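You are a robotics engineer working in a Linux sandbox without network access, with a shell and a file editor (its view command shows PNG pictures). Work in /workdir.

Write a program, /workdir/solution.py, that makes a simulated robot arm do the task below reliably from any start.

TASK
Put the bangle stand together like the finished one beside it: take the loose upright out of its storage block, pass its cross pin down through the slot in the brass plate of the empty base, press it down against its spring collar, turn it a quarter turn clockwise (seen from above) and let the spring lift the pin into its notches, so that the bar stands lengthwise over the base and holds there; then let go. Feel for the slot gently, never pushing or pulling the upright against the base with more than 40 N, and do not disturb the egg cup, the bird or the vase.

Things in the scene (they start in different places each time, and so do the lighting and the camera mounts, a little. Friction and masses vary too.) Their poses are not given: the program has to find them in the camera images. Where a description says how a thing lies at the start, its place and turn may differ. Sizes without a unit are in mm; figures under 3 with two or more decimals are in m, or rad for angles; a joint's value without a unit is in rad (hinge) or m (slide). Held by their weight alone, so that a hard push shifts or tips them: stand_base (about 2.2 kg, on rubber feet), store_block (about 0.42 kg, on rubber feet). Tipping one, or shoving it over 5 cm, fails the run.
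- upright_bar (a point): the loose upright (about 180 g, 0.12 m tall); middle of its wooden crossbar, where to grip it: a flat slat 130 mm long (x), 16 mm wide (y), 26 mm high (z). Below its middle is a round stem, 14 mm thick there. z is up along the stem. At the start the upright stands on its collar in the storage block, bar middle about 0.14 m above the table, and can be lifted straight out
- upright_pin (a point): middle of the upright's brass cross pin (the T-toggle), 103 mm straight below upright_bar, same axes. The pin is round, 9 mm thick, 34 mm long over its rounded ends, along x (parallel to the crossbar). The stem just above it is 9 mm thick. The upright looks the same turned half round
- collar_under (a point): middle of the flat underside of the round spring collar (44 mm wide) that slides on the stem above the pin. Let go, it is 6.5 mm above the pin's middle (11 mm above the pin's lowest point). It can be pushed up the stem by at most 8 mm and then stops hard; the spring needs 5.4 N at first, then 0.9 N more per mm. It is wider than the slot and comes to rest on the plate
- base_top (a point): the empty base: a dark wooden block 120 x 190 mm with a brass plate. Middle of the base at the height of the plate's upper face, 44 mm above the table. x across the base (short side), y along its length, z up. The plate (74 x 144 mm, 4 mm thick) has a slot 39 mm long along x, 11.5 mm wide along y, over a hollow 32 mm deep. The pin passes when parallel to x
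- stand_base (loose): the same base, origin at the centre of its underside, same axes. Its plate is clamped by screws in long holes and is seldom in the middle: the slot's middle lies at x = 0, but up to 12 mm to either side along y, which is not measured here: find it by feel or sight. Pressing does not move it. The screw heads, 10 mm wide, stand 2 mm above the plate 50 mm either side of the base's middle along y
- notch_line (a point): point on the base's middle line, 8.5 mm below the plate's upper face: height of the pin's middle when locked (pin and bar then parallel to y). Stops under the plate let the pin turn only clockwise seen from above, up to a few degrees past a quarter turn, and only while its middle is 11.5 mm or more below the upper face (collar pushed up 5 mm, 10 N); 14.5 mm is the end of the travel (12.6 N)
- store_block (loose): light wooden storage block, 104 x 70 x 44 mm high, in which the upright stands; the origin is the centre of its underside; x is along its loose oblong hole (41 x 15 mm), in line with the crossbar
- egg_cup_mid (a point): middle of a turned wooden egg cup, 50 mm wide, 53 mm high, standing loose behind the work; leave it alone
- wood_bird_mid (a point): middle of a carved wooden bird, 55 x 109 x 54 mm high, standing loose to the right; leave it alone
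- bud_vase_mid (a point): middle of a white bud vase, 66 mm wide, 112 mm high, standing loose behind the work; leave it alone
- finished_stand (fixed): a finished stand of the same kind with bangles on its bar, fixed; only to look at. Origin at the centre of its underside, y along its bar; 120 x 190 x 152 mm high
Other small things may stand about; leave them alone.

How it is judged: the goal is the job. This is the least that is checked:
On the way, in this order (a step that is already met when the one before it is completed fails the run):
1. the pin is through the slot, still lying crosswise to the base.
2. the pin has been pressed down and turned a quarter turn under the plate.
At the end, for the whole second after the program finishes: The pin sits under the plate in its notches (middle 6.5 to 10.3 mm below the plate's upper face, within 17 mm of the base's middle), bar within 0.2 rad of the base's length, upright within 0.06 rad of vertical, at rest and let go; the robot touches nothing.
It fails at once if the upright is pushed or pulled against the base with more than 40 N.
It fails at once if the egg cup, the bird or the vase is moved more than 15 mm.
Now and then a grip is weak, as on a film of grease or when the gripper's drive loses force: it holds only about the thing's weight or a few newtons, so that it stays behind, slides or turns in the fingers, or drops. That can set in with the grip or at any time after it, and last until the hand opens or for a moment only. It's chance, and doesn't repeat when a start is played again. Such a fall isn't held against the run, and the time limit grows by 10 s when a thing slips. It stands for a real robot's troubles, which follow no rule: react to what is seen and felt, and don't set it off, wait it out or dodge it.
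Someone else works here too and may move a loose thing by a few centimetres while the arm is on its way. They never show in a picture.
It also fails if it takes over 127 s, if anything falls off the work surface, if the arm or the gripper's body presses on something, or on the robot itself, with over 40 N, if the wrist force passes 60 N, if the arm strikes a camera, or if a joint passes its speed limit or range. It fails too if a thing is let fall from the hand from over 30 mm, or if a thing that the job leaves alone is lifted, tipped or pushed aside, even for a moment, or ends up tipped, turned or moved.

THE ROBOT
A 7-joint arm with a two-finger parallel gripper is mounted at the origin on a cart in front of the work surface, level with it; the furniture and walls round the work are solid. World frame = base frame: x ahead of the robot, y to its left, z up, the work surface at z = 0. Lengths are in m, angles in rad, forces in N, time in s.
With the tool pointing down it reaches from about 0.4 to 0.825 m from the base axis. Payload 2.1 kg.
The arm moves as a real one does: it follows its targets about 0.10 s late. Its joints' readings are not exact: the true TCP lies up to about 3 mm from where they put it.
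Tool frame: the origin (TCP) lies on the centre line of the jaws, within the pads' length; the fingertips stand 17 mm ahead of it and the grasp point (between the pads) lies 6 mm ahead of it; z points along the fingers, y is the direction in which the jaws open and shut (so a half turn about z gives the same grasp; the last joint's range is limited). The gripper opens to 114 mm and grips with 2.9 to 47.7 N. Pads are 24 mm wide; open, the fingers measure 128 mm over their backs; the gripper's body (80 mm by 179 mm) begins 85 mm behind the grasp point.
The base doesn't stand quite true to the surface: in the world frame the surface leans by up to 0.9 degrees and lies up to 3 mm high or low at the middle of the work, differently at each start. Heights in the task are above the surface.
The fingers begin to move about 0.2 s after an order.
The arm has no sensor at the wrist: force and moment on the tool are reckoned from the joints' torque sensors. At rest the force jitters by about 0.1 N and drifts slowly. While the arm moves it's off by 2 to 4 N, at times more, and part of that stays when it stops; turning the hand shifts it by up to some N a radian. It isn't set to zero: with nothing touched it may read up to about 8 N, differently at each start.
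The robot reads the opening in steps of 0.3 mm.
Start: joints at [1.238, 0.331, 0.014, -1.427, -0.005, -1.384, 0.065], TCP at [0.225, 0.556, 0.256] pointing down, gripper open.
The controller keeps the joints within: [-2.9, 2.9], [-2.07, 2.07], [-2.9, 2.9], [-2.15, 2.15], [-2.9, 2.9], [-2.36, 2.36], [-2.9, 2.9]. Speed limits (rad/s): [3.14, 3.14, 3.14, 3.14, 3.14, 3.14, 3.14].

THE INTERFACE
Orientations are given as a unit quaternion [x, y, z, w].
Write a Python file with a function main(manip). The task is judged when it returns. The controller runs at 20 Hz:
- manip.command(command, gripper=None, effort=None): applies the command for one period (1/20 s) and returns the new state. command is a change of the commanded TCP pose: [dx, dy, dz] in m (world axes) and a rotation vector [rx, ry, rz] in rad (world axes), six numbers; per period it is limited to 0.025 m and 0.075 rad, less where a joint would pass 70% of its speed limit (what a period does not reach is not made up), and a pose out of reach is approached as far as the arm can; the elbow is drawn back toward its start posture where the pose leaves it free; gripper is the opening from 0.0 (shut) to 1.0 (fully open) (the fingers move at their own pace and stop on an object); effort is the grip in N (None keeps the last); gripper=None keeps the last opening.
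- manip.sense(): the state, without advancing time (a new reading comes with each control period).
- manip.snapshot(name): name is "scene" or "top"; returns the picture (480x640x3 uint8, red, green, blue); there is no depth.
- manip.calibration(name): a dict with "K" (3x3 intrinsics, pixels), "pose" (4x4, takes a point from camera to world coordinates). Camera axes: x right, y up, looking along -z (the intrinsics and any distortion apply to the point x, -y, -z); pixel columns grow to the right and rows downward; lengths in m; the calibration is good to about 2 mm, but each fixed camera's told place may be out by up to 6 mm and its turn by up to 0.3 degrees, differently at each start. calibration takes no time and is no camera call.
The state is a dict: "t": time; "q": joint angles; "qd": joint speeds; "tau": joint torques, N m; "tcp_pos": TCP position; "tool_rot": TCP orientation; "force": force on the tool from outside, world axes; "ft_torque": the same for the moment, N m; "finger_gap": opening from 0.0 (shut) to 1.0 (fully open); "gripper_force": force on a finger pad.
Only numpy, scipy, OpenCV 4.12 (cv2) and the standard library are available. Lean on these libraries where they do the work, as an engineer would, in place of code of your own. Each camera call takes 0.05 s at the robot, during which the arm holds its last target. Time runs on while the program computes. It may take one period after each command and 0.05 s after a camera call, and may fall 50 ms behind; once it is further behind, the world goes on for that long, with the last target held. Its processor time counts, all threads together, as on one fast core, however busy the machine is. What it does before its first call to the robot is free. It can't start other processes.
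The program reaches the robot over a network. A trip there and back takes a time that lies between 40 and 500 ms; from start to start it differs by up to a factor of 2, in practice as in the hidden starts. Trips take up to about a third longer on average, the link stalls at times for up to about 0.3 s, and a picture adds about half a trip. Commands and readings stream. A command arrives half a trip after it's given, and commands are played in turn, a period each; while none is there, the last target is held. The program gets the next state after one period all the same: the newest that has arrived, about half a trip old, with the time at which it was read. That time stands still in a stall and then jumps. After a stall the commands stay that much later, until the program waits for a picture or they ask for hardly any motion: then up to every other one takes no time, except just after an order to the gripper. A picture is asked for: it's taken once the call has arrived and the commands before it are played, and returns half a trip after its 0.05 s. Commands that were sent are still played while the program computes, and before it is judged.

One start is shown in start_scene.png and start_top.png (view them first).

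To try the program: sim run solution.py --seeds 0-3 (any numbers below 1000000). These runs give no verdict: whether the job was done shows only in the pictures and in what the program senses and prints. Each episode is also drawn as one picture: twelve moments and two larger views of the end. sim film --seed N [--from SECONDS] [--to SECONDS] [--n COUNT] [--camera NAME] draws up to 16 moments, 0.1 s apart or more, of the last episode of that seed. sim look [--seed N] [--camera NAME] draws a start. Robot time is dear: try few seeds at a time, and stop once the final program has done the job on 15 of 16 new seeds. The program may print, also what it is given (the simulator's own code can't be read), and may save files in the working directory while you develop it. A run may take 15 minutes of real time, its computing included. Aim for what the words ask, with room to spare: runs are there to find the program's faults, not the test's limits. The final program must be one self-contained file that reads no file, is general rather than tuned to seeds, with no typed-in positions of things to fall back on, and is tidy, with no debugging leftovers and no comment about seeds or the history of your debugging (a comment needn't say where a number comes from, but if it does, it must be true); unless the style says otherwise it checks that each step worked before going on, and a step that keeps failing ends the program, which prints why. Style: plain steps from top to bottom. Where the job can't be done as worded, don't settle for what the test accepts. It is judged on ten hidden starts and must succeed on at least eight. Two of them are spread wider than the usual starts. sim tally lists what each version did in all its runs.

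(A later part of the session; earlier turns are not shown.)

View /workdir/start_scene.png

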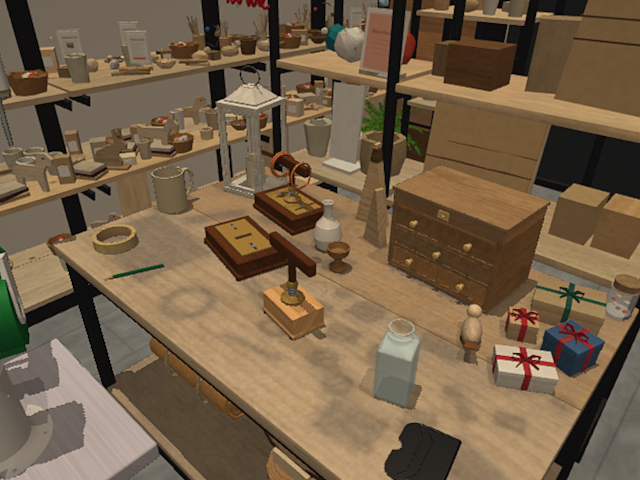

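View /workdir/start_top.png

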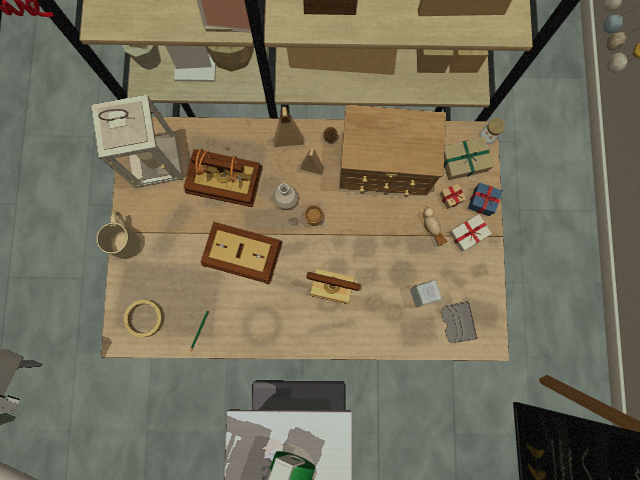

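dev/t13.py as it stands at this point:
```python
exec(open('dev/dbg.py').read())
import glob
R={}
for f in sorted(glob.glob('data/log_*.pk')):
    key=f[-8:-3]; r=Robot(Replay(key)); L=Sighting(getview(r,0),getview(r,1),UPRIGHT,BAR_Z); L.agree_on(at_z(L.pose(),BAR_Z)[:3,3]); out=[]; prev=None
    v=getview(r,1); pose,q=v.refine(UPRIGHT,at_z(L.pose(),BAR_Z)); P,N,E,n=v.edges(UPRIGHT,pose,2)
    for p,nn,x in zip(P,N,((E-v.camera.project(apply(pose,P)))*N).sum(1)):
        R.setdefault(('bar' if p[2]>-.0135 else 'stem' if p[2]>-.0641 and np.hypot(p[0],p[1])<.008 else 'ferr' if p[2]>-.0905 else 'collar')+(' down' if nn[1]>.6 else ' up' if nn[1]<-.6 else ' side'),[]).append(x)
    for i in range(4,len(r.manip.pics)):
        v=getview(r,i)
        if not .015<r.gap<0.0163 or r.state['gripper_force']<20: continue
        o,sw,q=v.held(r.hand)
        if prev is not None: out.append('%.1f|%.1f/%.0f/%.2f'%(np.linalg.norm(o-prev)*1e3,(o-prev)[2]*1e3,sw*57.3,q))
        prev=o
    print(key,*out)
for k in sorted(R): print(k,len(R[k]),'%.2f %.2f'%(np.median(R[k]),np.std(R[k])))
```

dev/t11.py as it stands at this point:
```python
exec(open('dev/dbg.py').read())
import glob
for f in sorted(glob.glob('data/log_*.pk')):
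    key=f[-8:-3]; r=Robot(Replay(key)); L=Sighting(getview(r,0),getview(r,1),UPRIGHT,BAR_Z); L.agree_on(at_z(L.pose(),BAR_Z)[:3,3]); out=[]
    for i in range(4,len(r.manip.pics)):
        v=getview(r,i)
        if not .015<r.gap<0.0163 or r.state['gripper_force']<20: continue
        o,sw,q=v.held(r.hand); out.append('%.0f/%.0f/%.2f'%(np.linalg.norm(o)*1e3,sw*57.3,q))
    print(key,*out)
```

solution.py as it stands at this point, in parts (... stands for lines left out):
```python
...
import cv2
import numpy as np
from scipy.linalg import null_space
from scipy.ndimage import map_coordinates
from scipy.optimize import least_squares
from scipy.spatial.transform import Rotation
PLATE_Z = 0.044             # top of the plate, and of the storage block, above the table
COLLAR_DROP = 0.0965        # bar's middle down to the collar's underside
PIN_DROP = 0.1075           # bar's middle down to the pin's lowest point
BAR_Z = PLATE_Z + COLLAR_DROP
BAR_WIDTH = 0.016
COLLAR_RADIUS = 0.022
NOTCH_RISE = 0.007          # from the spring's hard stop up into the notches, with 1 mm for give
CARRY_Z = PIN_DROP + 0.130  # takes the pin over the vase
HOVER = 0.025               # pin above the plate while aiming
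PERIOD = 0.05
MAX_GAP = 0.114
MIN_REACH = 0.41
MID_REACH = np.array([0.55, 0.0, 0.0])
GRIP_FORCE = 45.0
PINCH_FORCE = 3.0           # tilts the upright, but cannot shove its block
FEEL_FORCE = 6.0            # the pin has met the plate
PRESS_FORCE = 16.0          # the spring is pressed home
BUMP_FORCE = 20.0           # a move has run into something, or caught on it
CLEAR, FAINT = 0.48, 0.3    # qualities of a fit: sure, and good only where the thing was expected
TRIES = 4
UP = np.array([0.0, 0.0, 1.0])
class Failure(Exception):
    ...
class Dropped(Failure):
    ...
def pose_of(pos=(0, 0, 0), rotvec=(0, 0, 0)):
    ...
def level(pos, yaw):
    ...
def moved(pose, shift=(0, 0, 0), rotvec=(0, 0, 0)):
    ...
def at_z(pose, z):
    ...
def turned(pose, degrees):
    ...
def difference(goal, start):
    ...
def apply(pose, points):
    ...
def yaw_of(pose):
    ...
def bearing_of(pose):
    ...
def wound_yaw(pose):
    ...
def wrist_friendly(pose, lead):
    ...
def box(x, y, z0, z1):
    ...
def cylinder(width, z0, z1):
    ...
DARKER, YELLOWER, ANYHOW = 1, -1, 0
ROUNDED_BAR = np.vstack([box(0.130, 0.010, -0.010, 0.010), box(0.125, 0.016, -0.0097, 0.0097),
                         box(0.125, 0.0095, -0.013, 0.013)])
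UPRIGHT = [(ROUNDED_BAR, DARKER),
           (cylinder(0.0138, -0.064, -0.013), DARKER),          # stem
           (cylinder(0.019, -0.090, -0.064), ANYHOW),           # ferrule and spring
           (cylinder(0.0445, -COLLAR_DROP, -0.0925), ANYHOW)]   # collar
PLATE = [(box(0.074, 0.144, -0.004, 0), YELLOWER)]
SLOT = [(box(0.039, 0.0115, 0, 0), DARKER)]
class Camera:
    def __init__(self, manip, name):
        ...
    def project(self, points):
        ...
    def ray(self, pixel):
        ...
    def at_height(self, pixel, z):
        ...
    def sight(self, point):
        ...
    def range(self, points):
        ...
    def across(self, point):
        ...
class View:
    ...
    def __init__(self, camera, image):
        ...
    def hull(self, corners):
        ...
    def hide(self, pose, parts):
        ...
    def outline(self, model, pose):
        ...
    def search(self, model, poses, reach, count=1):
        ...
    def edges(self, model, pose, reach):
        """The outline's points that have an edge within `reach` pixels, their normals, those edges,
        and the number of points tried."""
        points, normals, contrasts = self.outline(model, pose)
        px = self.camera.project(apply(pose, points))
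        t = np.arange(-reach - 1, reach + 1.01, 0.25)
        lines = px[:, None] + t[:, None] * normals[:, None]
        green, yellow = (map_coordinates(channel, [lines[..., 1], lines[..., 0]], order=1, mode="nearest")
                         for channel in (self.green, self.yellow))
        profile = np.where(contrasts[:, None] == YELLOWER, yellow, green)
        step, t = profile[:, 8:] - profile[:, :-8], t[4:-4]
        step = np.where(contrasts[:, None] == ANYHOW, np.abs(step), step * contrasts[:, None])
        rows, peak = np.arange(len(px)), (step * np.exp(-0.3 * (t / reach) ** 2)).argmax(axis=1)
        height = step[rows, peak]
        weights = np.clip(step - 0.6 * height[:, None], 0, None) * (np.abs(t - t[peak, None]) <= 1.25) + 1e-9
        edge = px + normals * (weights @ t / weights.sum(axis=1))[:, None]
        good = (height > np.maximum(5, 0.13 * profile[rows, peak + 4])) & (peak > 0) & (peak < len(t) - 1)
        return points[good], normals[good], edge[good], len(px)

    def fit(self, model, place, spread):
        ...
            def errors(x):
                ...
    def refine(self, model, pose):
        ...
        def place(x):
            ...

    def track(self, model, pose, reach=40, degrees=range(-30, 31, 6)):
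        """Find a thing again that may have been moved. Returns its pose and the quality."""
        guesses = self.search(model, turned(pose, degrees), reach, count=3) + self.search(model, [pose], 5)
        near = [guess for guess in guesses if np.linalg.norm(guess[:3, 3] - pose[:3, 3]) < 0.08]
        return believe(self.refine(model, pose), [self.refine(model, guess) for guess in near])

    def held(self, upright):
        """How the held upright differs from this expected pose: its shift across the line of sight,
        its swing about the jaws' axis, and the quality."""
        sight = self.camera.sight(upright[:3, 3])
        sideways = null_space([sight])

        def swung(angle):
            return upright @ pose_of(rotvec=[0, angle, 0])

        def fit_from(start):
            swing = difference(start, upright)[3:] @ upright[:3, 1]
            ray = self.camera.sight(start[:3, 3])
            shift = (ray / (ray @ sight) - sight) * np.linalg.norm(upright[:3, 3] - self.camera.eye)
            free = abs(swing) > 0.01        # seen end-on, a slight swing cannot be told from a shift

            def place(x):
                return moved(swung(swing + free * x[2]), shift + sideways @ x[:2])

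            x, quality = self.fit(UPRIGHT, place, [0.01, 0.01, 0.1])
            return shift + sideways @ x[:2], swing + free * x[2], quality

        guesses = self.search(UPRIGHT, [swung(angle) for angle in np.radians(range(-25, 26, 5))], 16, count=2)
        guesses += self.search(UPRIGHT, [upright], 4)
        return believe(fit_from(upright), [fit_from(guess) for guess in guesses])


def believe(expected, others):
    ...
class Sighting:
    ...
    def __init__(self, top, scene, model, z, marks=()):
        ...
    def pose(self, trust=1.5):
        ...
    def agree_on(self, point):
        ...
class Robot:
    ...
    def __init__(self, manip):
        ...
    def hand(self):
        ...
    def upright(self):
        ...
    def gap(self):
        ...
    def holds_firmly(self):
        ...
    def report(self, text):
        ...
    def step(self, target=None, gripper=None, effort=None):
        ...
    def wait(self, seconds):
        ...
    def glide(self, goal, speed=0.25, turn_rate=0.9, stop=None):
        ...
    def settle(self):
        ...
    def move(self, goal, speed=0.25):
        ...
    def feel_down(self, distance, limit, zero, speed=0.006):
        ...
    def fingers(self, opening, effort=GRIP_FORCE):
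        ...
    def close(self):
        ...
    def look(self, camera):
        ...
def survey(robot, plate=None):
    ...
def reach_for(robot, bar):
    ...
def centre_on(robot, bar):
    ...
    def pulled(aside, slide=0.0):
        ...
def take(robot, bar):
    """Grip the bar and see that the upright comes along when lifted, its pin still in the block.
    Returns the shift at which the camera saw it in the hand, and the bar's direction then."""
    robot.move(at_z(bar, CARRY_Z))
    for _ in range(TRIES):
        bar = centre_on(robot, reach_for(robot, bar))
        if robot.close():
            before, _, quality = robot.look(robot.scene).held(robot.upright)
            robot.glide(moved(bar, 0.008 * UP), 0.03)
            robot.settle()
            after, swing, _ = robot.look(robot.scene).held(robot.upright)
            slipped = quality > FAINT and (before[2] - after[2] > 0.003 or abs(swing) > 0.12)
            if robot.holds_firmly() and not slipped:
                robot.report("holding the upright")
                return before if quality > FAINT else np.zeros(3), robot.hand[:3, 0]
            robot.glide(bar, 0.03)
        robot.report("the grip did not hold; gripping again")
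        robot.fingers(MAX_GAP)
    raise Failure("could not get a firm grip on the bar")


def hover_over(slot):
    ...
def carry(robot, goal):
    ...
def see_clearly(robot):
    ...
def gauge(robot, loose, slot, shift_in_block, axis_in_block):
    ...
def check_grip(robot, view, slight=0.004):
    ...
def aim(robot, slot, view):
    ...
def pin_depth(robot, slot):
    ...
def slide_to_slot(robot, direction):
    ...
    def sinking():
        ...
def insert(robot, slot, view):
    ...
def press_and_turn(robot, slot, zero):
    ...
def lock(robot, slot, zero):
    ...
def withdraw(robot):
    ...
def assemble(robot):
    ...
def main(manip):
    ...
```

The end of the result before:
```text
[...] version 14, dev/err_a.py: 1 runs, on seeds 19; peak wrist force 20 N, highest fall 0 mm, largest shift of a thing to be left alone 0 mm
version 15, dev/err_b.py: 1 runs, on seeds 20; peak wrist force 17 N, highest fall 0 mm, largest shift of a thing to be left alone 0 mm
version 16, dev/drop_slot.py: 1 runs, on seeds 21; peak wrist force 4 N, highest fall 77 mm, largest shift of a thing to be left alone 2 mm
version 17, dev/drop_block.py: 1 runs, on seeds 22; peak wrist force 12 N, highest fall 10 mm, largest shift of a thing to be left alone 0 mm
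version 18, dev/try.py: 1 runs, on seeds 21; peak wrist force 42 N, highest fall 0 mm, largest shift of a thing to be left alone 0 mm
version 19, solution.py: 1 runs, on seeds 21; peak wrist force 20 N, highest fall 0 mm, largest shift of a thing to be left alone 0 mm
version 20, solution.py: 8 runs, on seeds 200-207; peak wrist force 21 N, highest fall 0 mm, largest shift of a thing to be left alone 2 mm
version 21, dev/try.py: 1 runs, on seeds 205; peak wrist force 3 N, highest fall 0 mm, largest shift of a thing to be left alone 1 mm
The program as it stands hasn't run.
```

```bash
cd /workdir && sed -n 286,474p solution.py; cat dev/dbg.py; python3 dev/t13.py
```

```text

        def fit_from(start):
            swing = difference(start, upright)[3:] @ upright[:3, 1]
            ray = self.camera.sight(start[:3, 3])
            shift = (ray / (ray @ sight) - sight) * np.linalg.norm(upright[:3, 3] - self.camera.eye)
            free = abs(swing) > 0.01        # seen end-on, a slight swing cannot be told from a shift

            def place(x):
                return moved(swung(swing + free * x[2]), shift + sideways @ x[:2])

            x, quality = self.fit(UPRIGHT, place, [0.01, 0.01, 0.1])
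            return shift + sideways @ x[:2], swing + free * x[2], quality

        guesses = self.search(UPRIGHT, [swung(angle) for angle in np.radians(range(-25, 26, 5))], 16, count=2)
        guesses += self.search(UPRIGHT, [upright], 4)
        return believe(fit_from(upright), [fit_from(guess) for guess in guesses])


def believe(expected, others):
    """Of these fits, each ending in its quality, keep the expected one unless another is clearly better."""
    best = max(others, key=lambda fit: fit[-1])
    return best if best[-1] > max(expected[-1] + 0.1, CLEAR) else expected


class Sighting:
    """A thing at about the height z, searched for from above and borne out from the side. It is kept in
    pixels, so that it gains from later corrections to the cameras. `marks` show only from above."""

    def __init__(self, top, scene, model, z, marks=()):
        from_above = [*marks, *model]
        matches = []
        for guess in top.search(from_above, turned(pose_of(MID_REACH + z * UP), range(-90, 90, 6)), 180, 6):
            above, quality = top.refine(from_above, guess)
            aside, support = above, 0
            if quality > 0.4:
                aside, support = scene.refine(model, scene.search(model, [above], 14)[0])
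            matches.append(((2 * quality + support) / 3, above, aside))
        self.quality, above, aside = max(matches, key=lambda match: match[0])
        self.z, self.yaw, self.cameras = z, yaw_of(above), [top.camera, scene.camera]
        self.pixels = [top.camera.project(above[:3, 3]), scene.camera.project(aside[:3, 3])]

    def pose(self, trust=1.5):
        """Triangulated, and drawn toward the expected height with the weight `trust`."""
        across = [c.across(c.at_height(p, self.z)) for c, p in zip(self.cameras, self.pixels)]
        wanted = [a @ c.eye for a, c in zip(across, self.cameras)] + [trust * self.z]
        return level(np.linalg.lstsq(np.vstack(across + [trust * UP]), np.hstack(wanted))[0], self.yaw)

    def agree_on(self, point):
        """Shift both cameras so that they see the thing at this point."""
        for camera, pixel in zip(self.cameras, self.pixels):
            camera.eye += point - camera.at_height(pixel, point[2])


# ---------------------------------------------------------------- the robot

class Robot:
    """The hand's frame is the tool's turned half round about x: level when the fingers point down."""

    def __init__(self, manip):
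        self.manip = manip
        self.top, self.scene = Camera(manip, "top"), Camera(manip, "scene")
        self.state = manip.sense()
        self.target = self.park = self.hand
        self.unloaded = self.state["force"][2]
        self.grip = None            # the upright's pose in the hand, while it is held

    @property
    def hand(self):
        tool = pose_of(self.state["tcp_pos"], Rotation.from_quat(self.state["tool_rot"]).as_rotvec())
        return tool @ pose_of(rotvec=[np.pi, 0, 0])

    @property
    def upright(self):
        return self.hand @ self.grip

    @property
    def gap(self):
        return self.state["finger_gap"] * MAX_GAP

    def holds_firmly(self):
        return abs(self.gap - BAR_WIDTH) < 0.002 and self.state["gripper_force"] > GRIP_FORCE / 2

    def report(self, text):
        print(f"{self.state['t']:5.1f} s  {text}")

    def step(self, target=None, gripper=None, effort=None):
        target = self.target if target is None else target
        self.state = self.manip.command(difference(target, self.target), gripper, effort)
        self.target = target
        if self.grip is not None and self.gap < BAR_WIDTH / 2:
            self.grip = None
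            raise Dropped("the upright slipped out of the fingers")

    def wait(self, seconds):
        """Hold still; returns the mean force read meanwhile."""
        forces = []
        for _ in range(round(seconds / PERIOD)):
            self.step()
            forces.append(self.state["force"])
        return np.mean(forces, axis=0)

    def glide(self, goal, speed=0.25, turn_rate=0.9, stop=None):
        """Stream a smooth straight move to goal: of the upright while it is held, else of the hand.
        Returns False if stop() cut it short."""
        grip = np.eye(4) if self.grip is None else self.grip
        start, force = self.target @ grip, self.state["force"][2]
        turn = wound_yaw(goal) - wound_yaw(start)
        shift, tilt = np.split(difference(moved(goal, rotvec=-turn * UP), start), 2)
        seconds = 0.3 + 1.2 * max(np.linalg.norm(shift) / speed, np.hypot(turn, np.linalg.norm(tilt)) / turn_rate)
        nearest = min(MIN_REACH, np.hypot(*start[:2, 3]), np.hypot(*goal[:2, 3]))
        for phase in np.linspace(0, np.pi, int(seconds / PERIOD) + 2)[1:]:
            share = (1 - np.cos(phase)) / 2
            pose = moved(moved(start, share * shift, share * tilt), rotvec=share * turn * UP)
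            pose[:2, 3] *= max(1, nearest / np.hypot(*pose[:2, 3]))
            self.step(pose @ np.linalg.inv(grip))
            if stop is not None and stop():
                return False
            if not self.unloaded - BUMP_FORCE < self.state["force"][2] < force + BUMP_FORCE:
                self.step(self.hand)
                raise Failure("the hand ran into something or caught on it")
        return True

    def settle(self):
        """Wait for the hand to reach its target. Returns how far off it stays, in m and in rad."""
        there = 0
        for _ in range(32):
            self.step()
            off = np.abs(difference(self.target, self.hand)).reshape(2, 3).max(axis=1)
            there = there + 1 if all(off < [0.0004, 0.005]) else 0
            if there == 3:
                break
        return off

    def move(self, goal, speed=0.25):
        """Glide to a place clear of everything, and make up what the arm falls short."""
        self.glide(goal, speed)
        if any(self.settle() > [0.001, 0.01]):
            self.target = self.hand
            self.glide(goal, speed)
            if any(self.settle() > [0.005, 0.05]):
                raise Failure("the arm cannot get to where it is needed")

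    def feel_down(self, distance, limit, zero, speed=0.006):
        """Creep down until the hand has gone `distance` or is pushed back by `limit` newtons more than
        the reading `zero`. Returns whether it was. Readings come late, so the target never leads far."""
        end = self.hand[2, 3] - distance
        for _ in range(int((distance / speed + 4) / PERIOD)):
            if self.state["force"][2] - zero[2] > limit:
                return True
            if self.hand[2, 3] < end:
                return False
            leading = self.hand[2, 3] - self.target[2, 3] > 0.009
            self.step(self.target if leading else moved(self.target, -speed * PERIOD * UP))
        return True

    def fingers(self, opening, effort=GRIP_FORCE):
        """Order an opening, and wait until the fingers have answered and come to rest."""
        self.grip, gap, squeeze, gaps = None, self.gap, self.state["gripper_force"], {}
        self.step(gripper=opening / MAX_GAP, effort=effort)
        for _ in range(60):
            self.step()
            if (abs(self.gap - gap) > 0.002 or abs(self.gap - opening) < 0.002
                    or self.state["gripper_force"] > squeeze + 10):
                gaps[self.state["t"]] = self.gap        # by time: a stalled link repeats its reading
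            if len(gaps) >= 6 and np.ptp(list(gaps.values())[-6:]) < 0.0007:
                return

    def close(self):
        """Close on the bar; returns whether it is held firmly."""
        self.fingers(0)
        if self.holds_firmly():
            self.grip = np.eye(4)
        return self.grip is not None

    def look(self, camera):
        view = View(camera, self.manip.snapshot(camera.name))
        self.step()
        fingers = [box(0.026, 0.010, -0.018, 0.11) + [0, side * (self.gap / 2 + 0.004), 0] for side in (-1, 1)]
        view.hide(self.hand, fingers + [box(0.07, 0.18, 0.10, 0.20)])
        return view


# ---------------------------------------------------------------- the steps

def survey(robot, plate=None):
    """Find the standing upright and, unless it is known already, the empty base's plate."""
    for _ in range(TRIES):
        top, scene = robot.look(robot.top), robot.look(robot.scene)
        found = plate or Sighting(top, scene, PLATE, PLATE_Z, SLOT)
import sys,pickle; sys.path.insert(0,'dev')
exec(open('solution.py').read())
np.set_printoptions(precision=1,suppress=True,linewidth=200,legacy='1.25')
class Replay:
    def __init__(s,key):
        s.log,s.pics,s.cal=pickle.load(open('data/log_%s.pk'%key,'rb')); s.i=0
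    def calibration(s,n): return s.cal[n]
    def sense(s): return s.pics[s.i][2]
    def command(s,*a,**k): return s.sense()
    def snapshot(s,n): return s.pics[s.i][1]
def getview(r,i):
    r.manip.i=i; n=r.manip.pics[i][0]; v=r.look(getattr(r,n)); v.rgb=r.manip.pics[i][1]; return v
def draw(view,items,c,k=5,half=64):
    c=view.camera.project(c).round().astype(int)
    M=np.float32([[k,0,k*(half-c[0])],[0,k,k*(half-c[1])]])
    im=cv2.warpAffine(view.rgb,M,(2*half*k,2*half*k),flags=cv2.INTER_CUBIC)
    im=np.uint8(255*(im/255.)**0.7)
    for model,pose in items:
        P,N,S=view.outline(model,pose)
        for p in view.camera.project(apply(pose,P)): cv2.circle(im,tuple(int(round(a)) for a in M@np.r_[p,1]),1,(0,255,255),-1)
        for p in view.edges(model,pose,1.5)[2]: cv2.circle(im,tuple(int(round(a)) for a in M@np.r_[p,1]),1,(255,0,255),-1)
    return im
def grid(ims,n,f='dev/z.png'):
    ims=ims+[ims[0]*0]*(-len(ims)%n)
    cv2.imwrite(f,np.vstack([np.hstack(ims[i:i+n]) for i in range(0,len(ims),n)])[...,::-1])
07646 0.7|0.5/0/0.70 6.0|5.2/0/0.48 9.2|1.9/0/0.55 4.6|3.7/20/0.57 5.4|-3.0/19/0.49 0.6|-0.1/20/0.69 0.4|0.1/19/0.49 0.4|-0.3/19/0.70
09667 0.2|0.2/0/0.84 2.0|-1.5/0/0.87 4.2|-1.1/0/0.64 0.4|0.2/0/0.66 0.1|0.1/0/0.70
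18059 1.2|0.7/0/0.58 1.6|0.3/0/0.67 9.9|-3.8/0/0.82 0.0|-0.0/0/0.85 0.4|0.3/0/0.84
19330 0.3|0.1/0/0.72 0.8|-0.0/0/0.74 6.3|1.2/0/0.71 0.8|0.4/0/0.70
20662 0.1|-0.1/0/0.83 3.0|1.8/0/0.85 0.5|-0.4/0/0.89 0.4|0.2/0/0.88
28089 0.5|-0.2/0/0.71 3.7|-0.7/0/0.67 5.5|-2.6/0/0.82 0.8|0.7/0/0.75
28770 3.5|2.7/0/0.71
30007 0.1|-0.1/0/0.76 4.4|4.0/0/0.86 3.2|-0.2/0/0.84 0.1|-0.0/0/0.84 0.0|-0.0/0/0.84 0.0|0.0/0/0.84 0.0|0.0/0/0.83
39301 0.7|0.6/0/0.76
49203 0.3|0.3/0/0.71 1.0|-0.3/0/0.77 3.1|-0.9/0/0.84 0.4|-0.4/0/0.79 0.1|-0.0/0/0.71
50250 5.6|-4.8/0/0.53 5.4|4.4/0/0.78 2.7|1.1/0/0.85 0.2|-0.2/0/0.82 0.4|0.3/0/0.69
50556 0.2|0.1/0/0.83 1.9|1.3/0/0.84 1.3|-0.9/0/0.85 0.7|0.7/0/0.82
52882 0.1|-0.0/0/0.77 0.3|-0.3/0/0.83 1.7|-0.1/0/0.78 0.8|0.3/0/0.79 0.7|0.6/0/0.60
58125 0.2|-0.1/0/0.83 1.5|-0.0/0/0.71 1.2|-1.0/0/0.69 1.4|1.1/0/0.76
62156 2.0|-1.7/0/0.71
63809 4.5|-4.1/0/0.57 4.4|3.7/0/0.62 0.7|-0.3/0/0.67 2.5|0.2/0/0.80 6.0|0.9/0/0.64 0.8|0.4/0/0.62
69055 1.2|1.0/0/0.68 1.6|0.3/0/0.76 1.7|1.0/0/0.82
77239 0.2|-0.2/0/0.64
87805 1.6|-1.3/0/0.62 5.5|3.2/0/0.69 2.2|-1.7/0/0.87 0.5|0.4/0/0.87
91037 0.5|-0.2/0/0.60 2.8|2.3/0/0.77 7.3|0.1/0/0.76 0.3|0.2/0/0.78
94197 0.5|0.3/0/0.67 0.6|-0.3/0/0.81 1.0|-0.8/0/0.83
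95523 0.6|-0.4/0/0.81 1.2|0.1/0/0.85 1.2|0.2/0/0.86 0.3|0.2/0/0.77
97545 0.1|-0.1/0/0.78 2.3|2.2/0/0.83 4.4|0.3/0/0.77 1.1|0.6/0/0.77
97871 0.3|-0.2/0/0.82 3.0|-1.8/0/0.71 3.0|0.4/0/0.83 0.5|0.4/0/0.85
bar down 640 0.04 0.32
bar side 533 0.00 0.31
bar up 709 0.06 0.44
collar down 355 0.11 0.60
collar side 236 0.05 0.63
collar up 167 0.23 0.64
ferr side 133 0.05 0.50
stem side 427 -0.05 0.20
```

```bash
cd /workdir && cat > dev/t15.py <<'E'
exec(open('dev/dbg.py').read())
ims=[]
for key,i in (('50250',4),('50250',5),('63809',4),('63809',5),('28770',5),('28770',6)):
    r=Robot(Replay(key)); L=Sighting(getview(r,0),getview(r,1),UPRIGHT,BAR_Z); L.agree_on(at_z(L.pose(),BAR_Z)[:3,3])
    idx=[]
    for j in range(4,len(r.manip.pics)):
        getview(r,j)
        if .015<r.gap<0.0163 and r.state['gripper_force']>20: idx.append(j)
    i=idx[len(ims)%2]
    v=getview(r,i)
    B=believe; believe=lambda e,o:(print(key,i,[(np.round(a*1e3,1),round(b*57.3,1),round(c,2)) for a,b,c in [e]+o]),B(e,o))[1]; o,sw,q=v.held(r.hand); believe=B
    ims.append(draw(v,[(UPRIGHT,moved(r.hand@pose_of(rotvec=[0,sw,0]),o))],r.hand[:3,3]-0.04*UP,5,52))
grid(ims[::2]+ims[1::2],3)
E
python3 dev/t15.py
```

View /workdir/dev/z.png

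```text
50250 4 [(array([-0.3,  0.7,  0.3]), 0.0, 0.85), (array([-0.3,  0.7,  0.3]), 0.0, 0.85), (array([ 7.3,  5. , 14.5]), -29.1, 0.48), (array([-0.3,  0.7,  0.3]), 0.0, 0.85)]
50250 5 [(array([-2.4, -1.3, -4.5]), 0.0, 0.53), (array([-2.4, -1.3, -4.5]), 0.0, 0.53), (array([ 6.3,  5. , 13.4]), -26.0, 0.51), (array([-2.4, -1.3, -4.5]), 0.0, 0.53)]
63809 5 [(array([-2. ,  1.1, -1. ]), 0.0, 0.58), (array([-2. ,  1.1, -1. ]), 0.0, 0.58), (array([ 14.6, -17.8,  -6.8]), 0.0, 0.24), (array([-2. ,  1.1, -1. ]), 0.0, 0.58)]
63809 6 [(array([-3.1, -0.5, -5.1]), 0.0, 0.57), (array([-3.1, -0.5, -5. ]), 0.0, 0.57), (array([ 6.5,  9.4, 23.3]), 24.9, 0.26), (array([-3.1, -0.5, -5. ]), 0.0, 0.57)]
28770 5 [(array([-0.9,  1.3,  0.2]), 0.0, 0.67), (array([-0.9,  1.3,  0.3]), 0.0, 0.67), (array([ 4.2,  6.9, 10. ]), -27.7, 0.6), (array([-0.9,  1.3,  0.3]), 0.0, 0.67)]
28770 6 [(array([0.4, 3. , 3. ]), 0.0, 0.71), (array([-0.8,  2.1,  1.1]), -2.7, 0.76), (array([3.6, 6.6, 9.3]), -23.4, 0.59), (array([0.4, 3. , 3. ]), 0.0, 0.71)]
```

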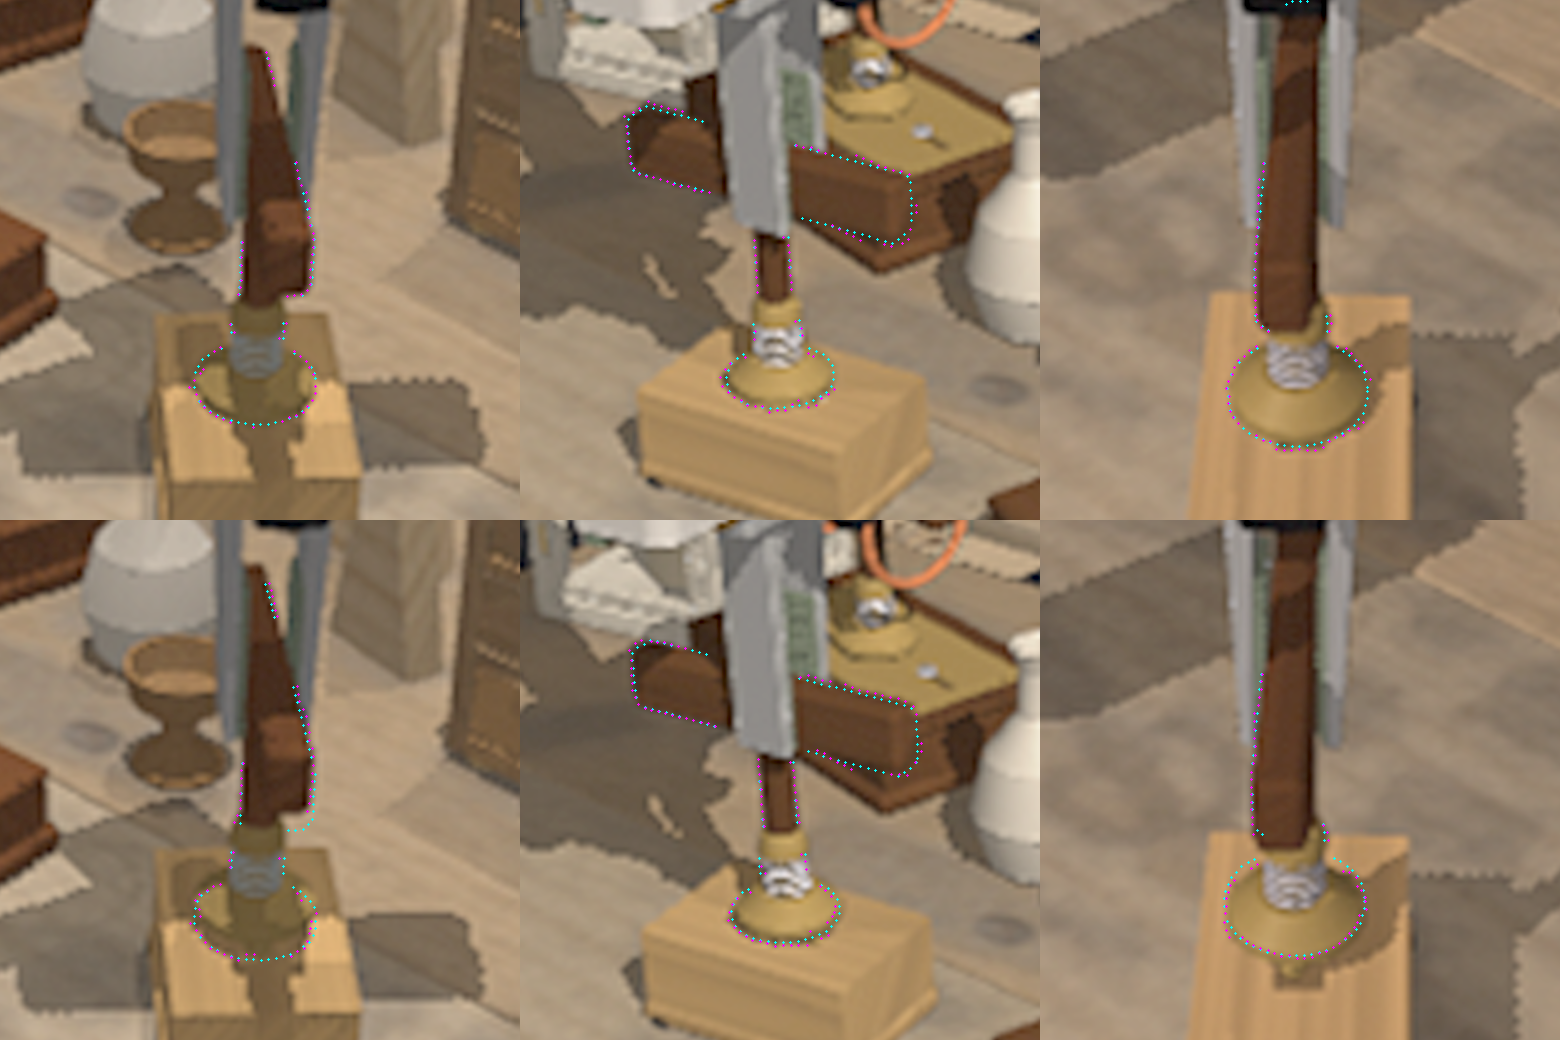

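```bash
cd /workdir && cp solution.py dev/before_w.py && python3 - <<'E'
s=open('solution.py').read()
s=s.replace('''        """The outline's points that have an edge within `reach` pixels, their normals, those edges,
        and the number of points tried."""''','''        """The outline's points that have an edge within `reach` pixels, their normals, those edges,
        and the number of points tried."""''')
open('solution.py','w').write(s)
E
cat > dev/t16.py <<'E'
exec(open('dev/dbg.py').read())
import glob
FULL=UPRIGHT
for f in sorted(glob.glob('data/log_*.pk')):
    key=f[-8:-3]; UPRIGHT=FULL
    r=Robot(Replay(key)); L=Sighting(getview(r,0),getview(r,1),UPRIGHT,BAR_Z); L.agree_on(at_z(L.pose(),BAR_Z)[:3,3])
    idx=[]
    for j in range(4,len(r.manip.pics)):
        getview(r,j)
        if .015<r.gap<0.0163 and r.state['gripper_force']>20: idx.append(j)
    out=[]
    v=getview(r,idx[0]); o0,_,q0=v.held(r.hand); h0=r.hand
    v=getview(r,idx[1])
    for m in (FULL,FULL[:3],FULL[:2]):
        UPRIGHT=m
        o,sw,q=v.held(moved(r.hand,o0)); out.append('%5.1f/%3.0f/%.2f'%(o[2]*1e3,sw*57.3,q))
    print(key,'lift %.1f'%((r.hand[2,3]-h0[2,3])*1e3),'q0 %.2f'%q0,*out,sep='   ')
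E
python3 dev/t16.py
```

```text
07646   lift 7.9   q0 0.80     0.5/  0/0.70     0.7/  0/0.64     0.6/  0/0.74
09667   lift 7.2   q0 0.87     0.2/  0/0.83     0.2/  0/0.92     0.2/  0/0.91
18059   lift 7.1   q0 0.53     0.7/  0/0.58     0.3/  0/0.53     0.6/  0/0.56
19330   lift 7.5   q0 0.82     0.2/  0/0.73    -0.1/  0/0.75    -0.2/  0/0.79
20662   lift 6.9   q0 0.79    -0.1/  0/0.83    -0.1/  0/0.73    -0.1/  0/0.74
28089   lift 8.0   q0 0.71    -0.2/  0/0.71    -0.5/  0/0.74    -0.5/  0/0.75
28770   lift 7.9   q0 0.67     2.7/  0/0.71     3.8/  0/0.73     1.5/ -4/1.00
30007   lift 7.1   q0 0.67    -0.1/  0/0.76    -0.0/  0/0.79    -0.0/  0/0.81
39301   lift 7.0   q0 0.81     0.6/  0/0.76     0.3/  0/0.83     0.3/  0/0.86
49203   lift 6.9   q0 0.85     0.3/  0/0.71    -0.1/  0/0.72    -0.3/  0/0.67
50250   lift 6.9   q0 0.85    -4.8/  0/0.53    -0.2/  0/0.72    -0.2/  0/0.77
50556   lift 8.2   q0 0.78     0.1/  0/0.83    -0.1/  0/0.79    -0.2/  0/0.82
52882   lift 6.9   q0 0.83    -0.0/  0/0.77     0.1/  0/0.77     0.1/  0/0.81
58125   lift 7.9   q0 0.79    -0.1/  0/0.83    -0.1/  0/0.84    -0.2/  0/0.85
62156   lift 6.8   q0 0.81    -1.7/  0/0.71    -1.6/  0/0.78    -1.6/  0/0.87
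63809   lift 7.9   q0 0.58    -4.1/  0/0.57    -3.7/  0/0.62    -3.7/  0/0.62
69055   lift 89.8   q0 0.85     1.0/  0/0.66     1.6/  0/0.61     1.6/  0/0.61
77239   lift 7.9   q0 0.65    -0.1/  0/0.64    -0.2/  0/0.67    -0.2/  0/0.68
87805   lift 7.0   q0 0.79    -1.3/  0/0.61    -1.2/  0/0.69    -1.2/  0/0.71
91037   lift 7.0   q0 0.75    -0.1/  0/0.61     0.0/  0/0.64     0.1/  0/0.63
94197   lift 90.2   q0 0.85     0.3/  0/0.67    -0.4/  0/0.60    -0.4/  0/0.55
95523   lift 6.9   q0 0.78    -0.4/  0/0.81    -0.4/  0/0.79    -0.4/  0/0.79
97545   lift 8.1   q0 0.76    -0.0/  0/0.78    -0.1/  0/0.76    -0.1/  0/0.76
97871   lift 7.3   q0 0.83    -0.2/  0/0.82    -0.3/  0/0.83    -0.3/  0/0.85
```

```bash
cd /workdir && python3 - <<'E'
s=open('solution.py').read()
def rep(a,b):
    global s
    assert s.count(a)==1,a
    s=s.replace(a,b)
rep("    def held(self, upright):","    def held(self, upright, model=UPRIGHT):")
rep("x, quality = self.fit(UPRIGHT, place, [0.01, 0.01, 0.1])","x, quality = self.fit(model, place, [0.01, 0.01, 0.1])")
rep("guesses = self.search(UPRIGHT, [swung(angle)","guesses = self.search(model, [swung(angle)")
rep("guesses += self.search(UPRIGHT, [upright], 4)","guesses += self.search(model, [upright], 4)")
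rep('''            after, swing, _ = robot.look(robot.scene).held(robot.upright)
            slipped = quality > FAINT and (before[2] - after[2] > 0.003 or abs(swing) > 0.12)
''','''            # The collar's shadow can pass for the collar, so a slip has to show without the collar too.
            view = robot.look(robot.scene)
            fits = (view.held(robot.upright, model) for model in (UPRIGHT, UPRIGHT[:-1]))
            slipped = quality > FAINT and all(before[2] - after[2] > 0.003 or abs(swing) > 0.12
                                              for after, swing, _ in fits)
''')
open('solution.py','w').write(s)
E
python3 -m pyflakes solution.py 2>&1 | head; awk 'length>115{print FILENAME": "FNR": "length}' solution.py; sim run solution.py --seeds 205,13
```

```text
seed 205: ran (60.43 s, 2.3 s of it while the program computed)
  peaks (forces smoothed over 0.04 s; joint_speed as a share of its limit): {'wrist_N': 19.62, 'joint_speed': 0.31}; upsets: ['stand_base was moved 21 mm at 32.2 s']
  printed:
     16.1 s  the grip did not hold; gripping again
     28.6 s  holding the upright
     38.6 s  the base has moved 21 mm
     43.9 s  the pin is through the slot
     55.0 s  pressed and turned; the spring lifted the pin 5.4 mm
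     58.8 s  done: locked and let go, the bar 0.1 degrees off the base's length
seed 13: ran (49.0 s, 1.82 s of it while the program computed)
  peaks (forces smoothed over 0.04 s; joint_speed as a share of its limit): {'wrist_N': 20.34, 'joint_speed': 0.33}; upsets: ['stand_base was moved 32 mm at 4.8 s']
  printed:
     17.9 s  holding the upright
     26.6 s  the base has moved 32 mm
     32.5 s  the pin is through the slot
     43.7 s  pressed and turned; the spring lifted the pin 5.4 mm
     47.4 s  done: locked and let go, the bar 0.5 degrees off the base's length
seed 13 drawn, picture: /workdir/pics/film_71_13.png
seed 205 drawn, picture: /workdir/pics/film_71_205.png
2 run
```

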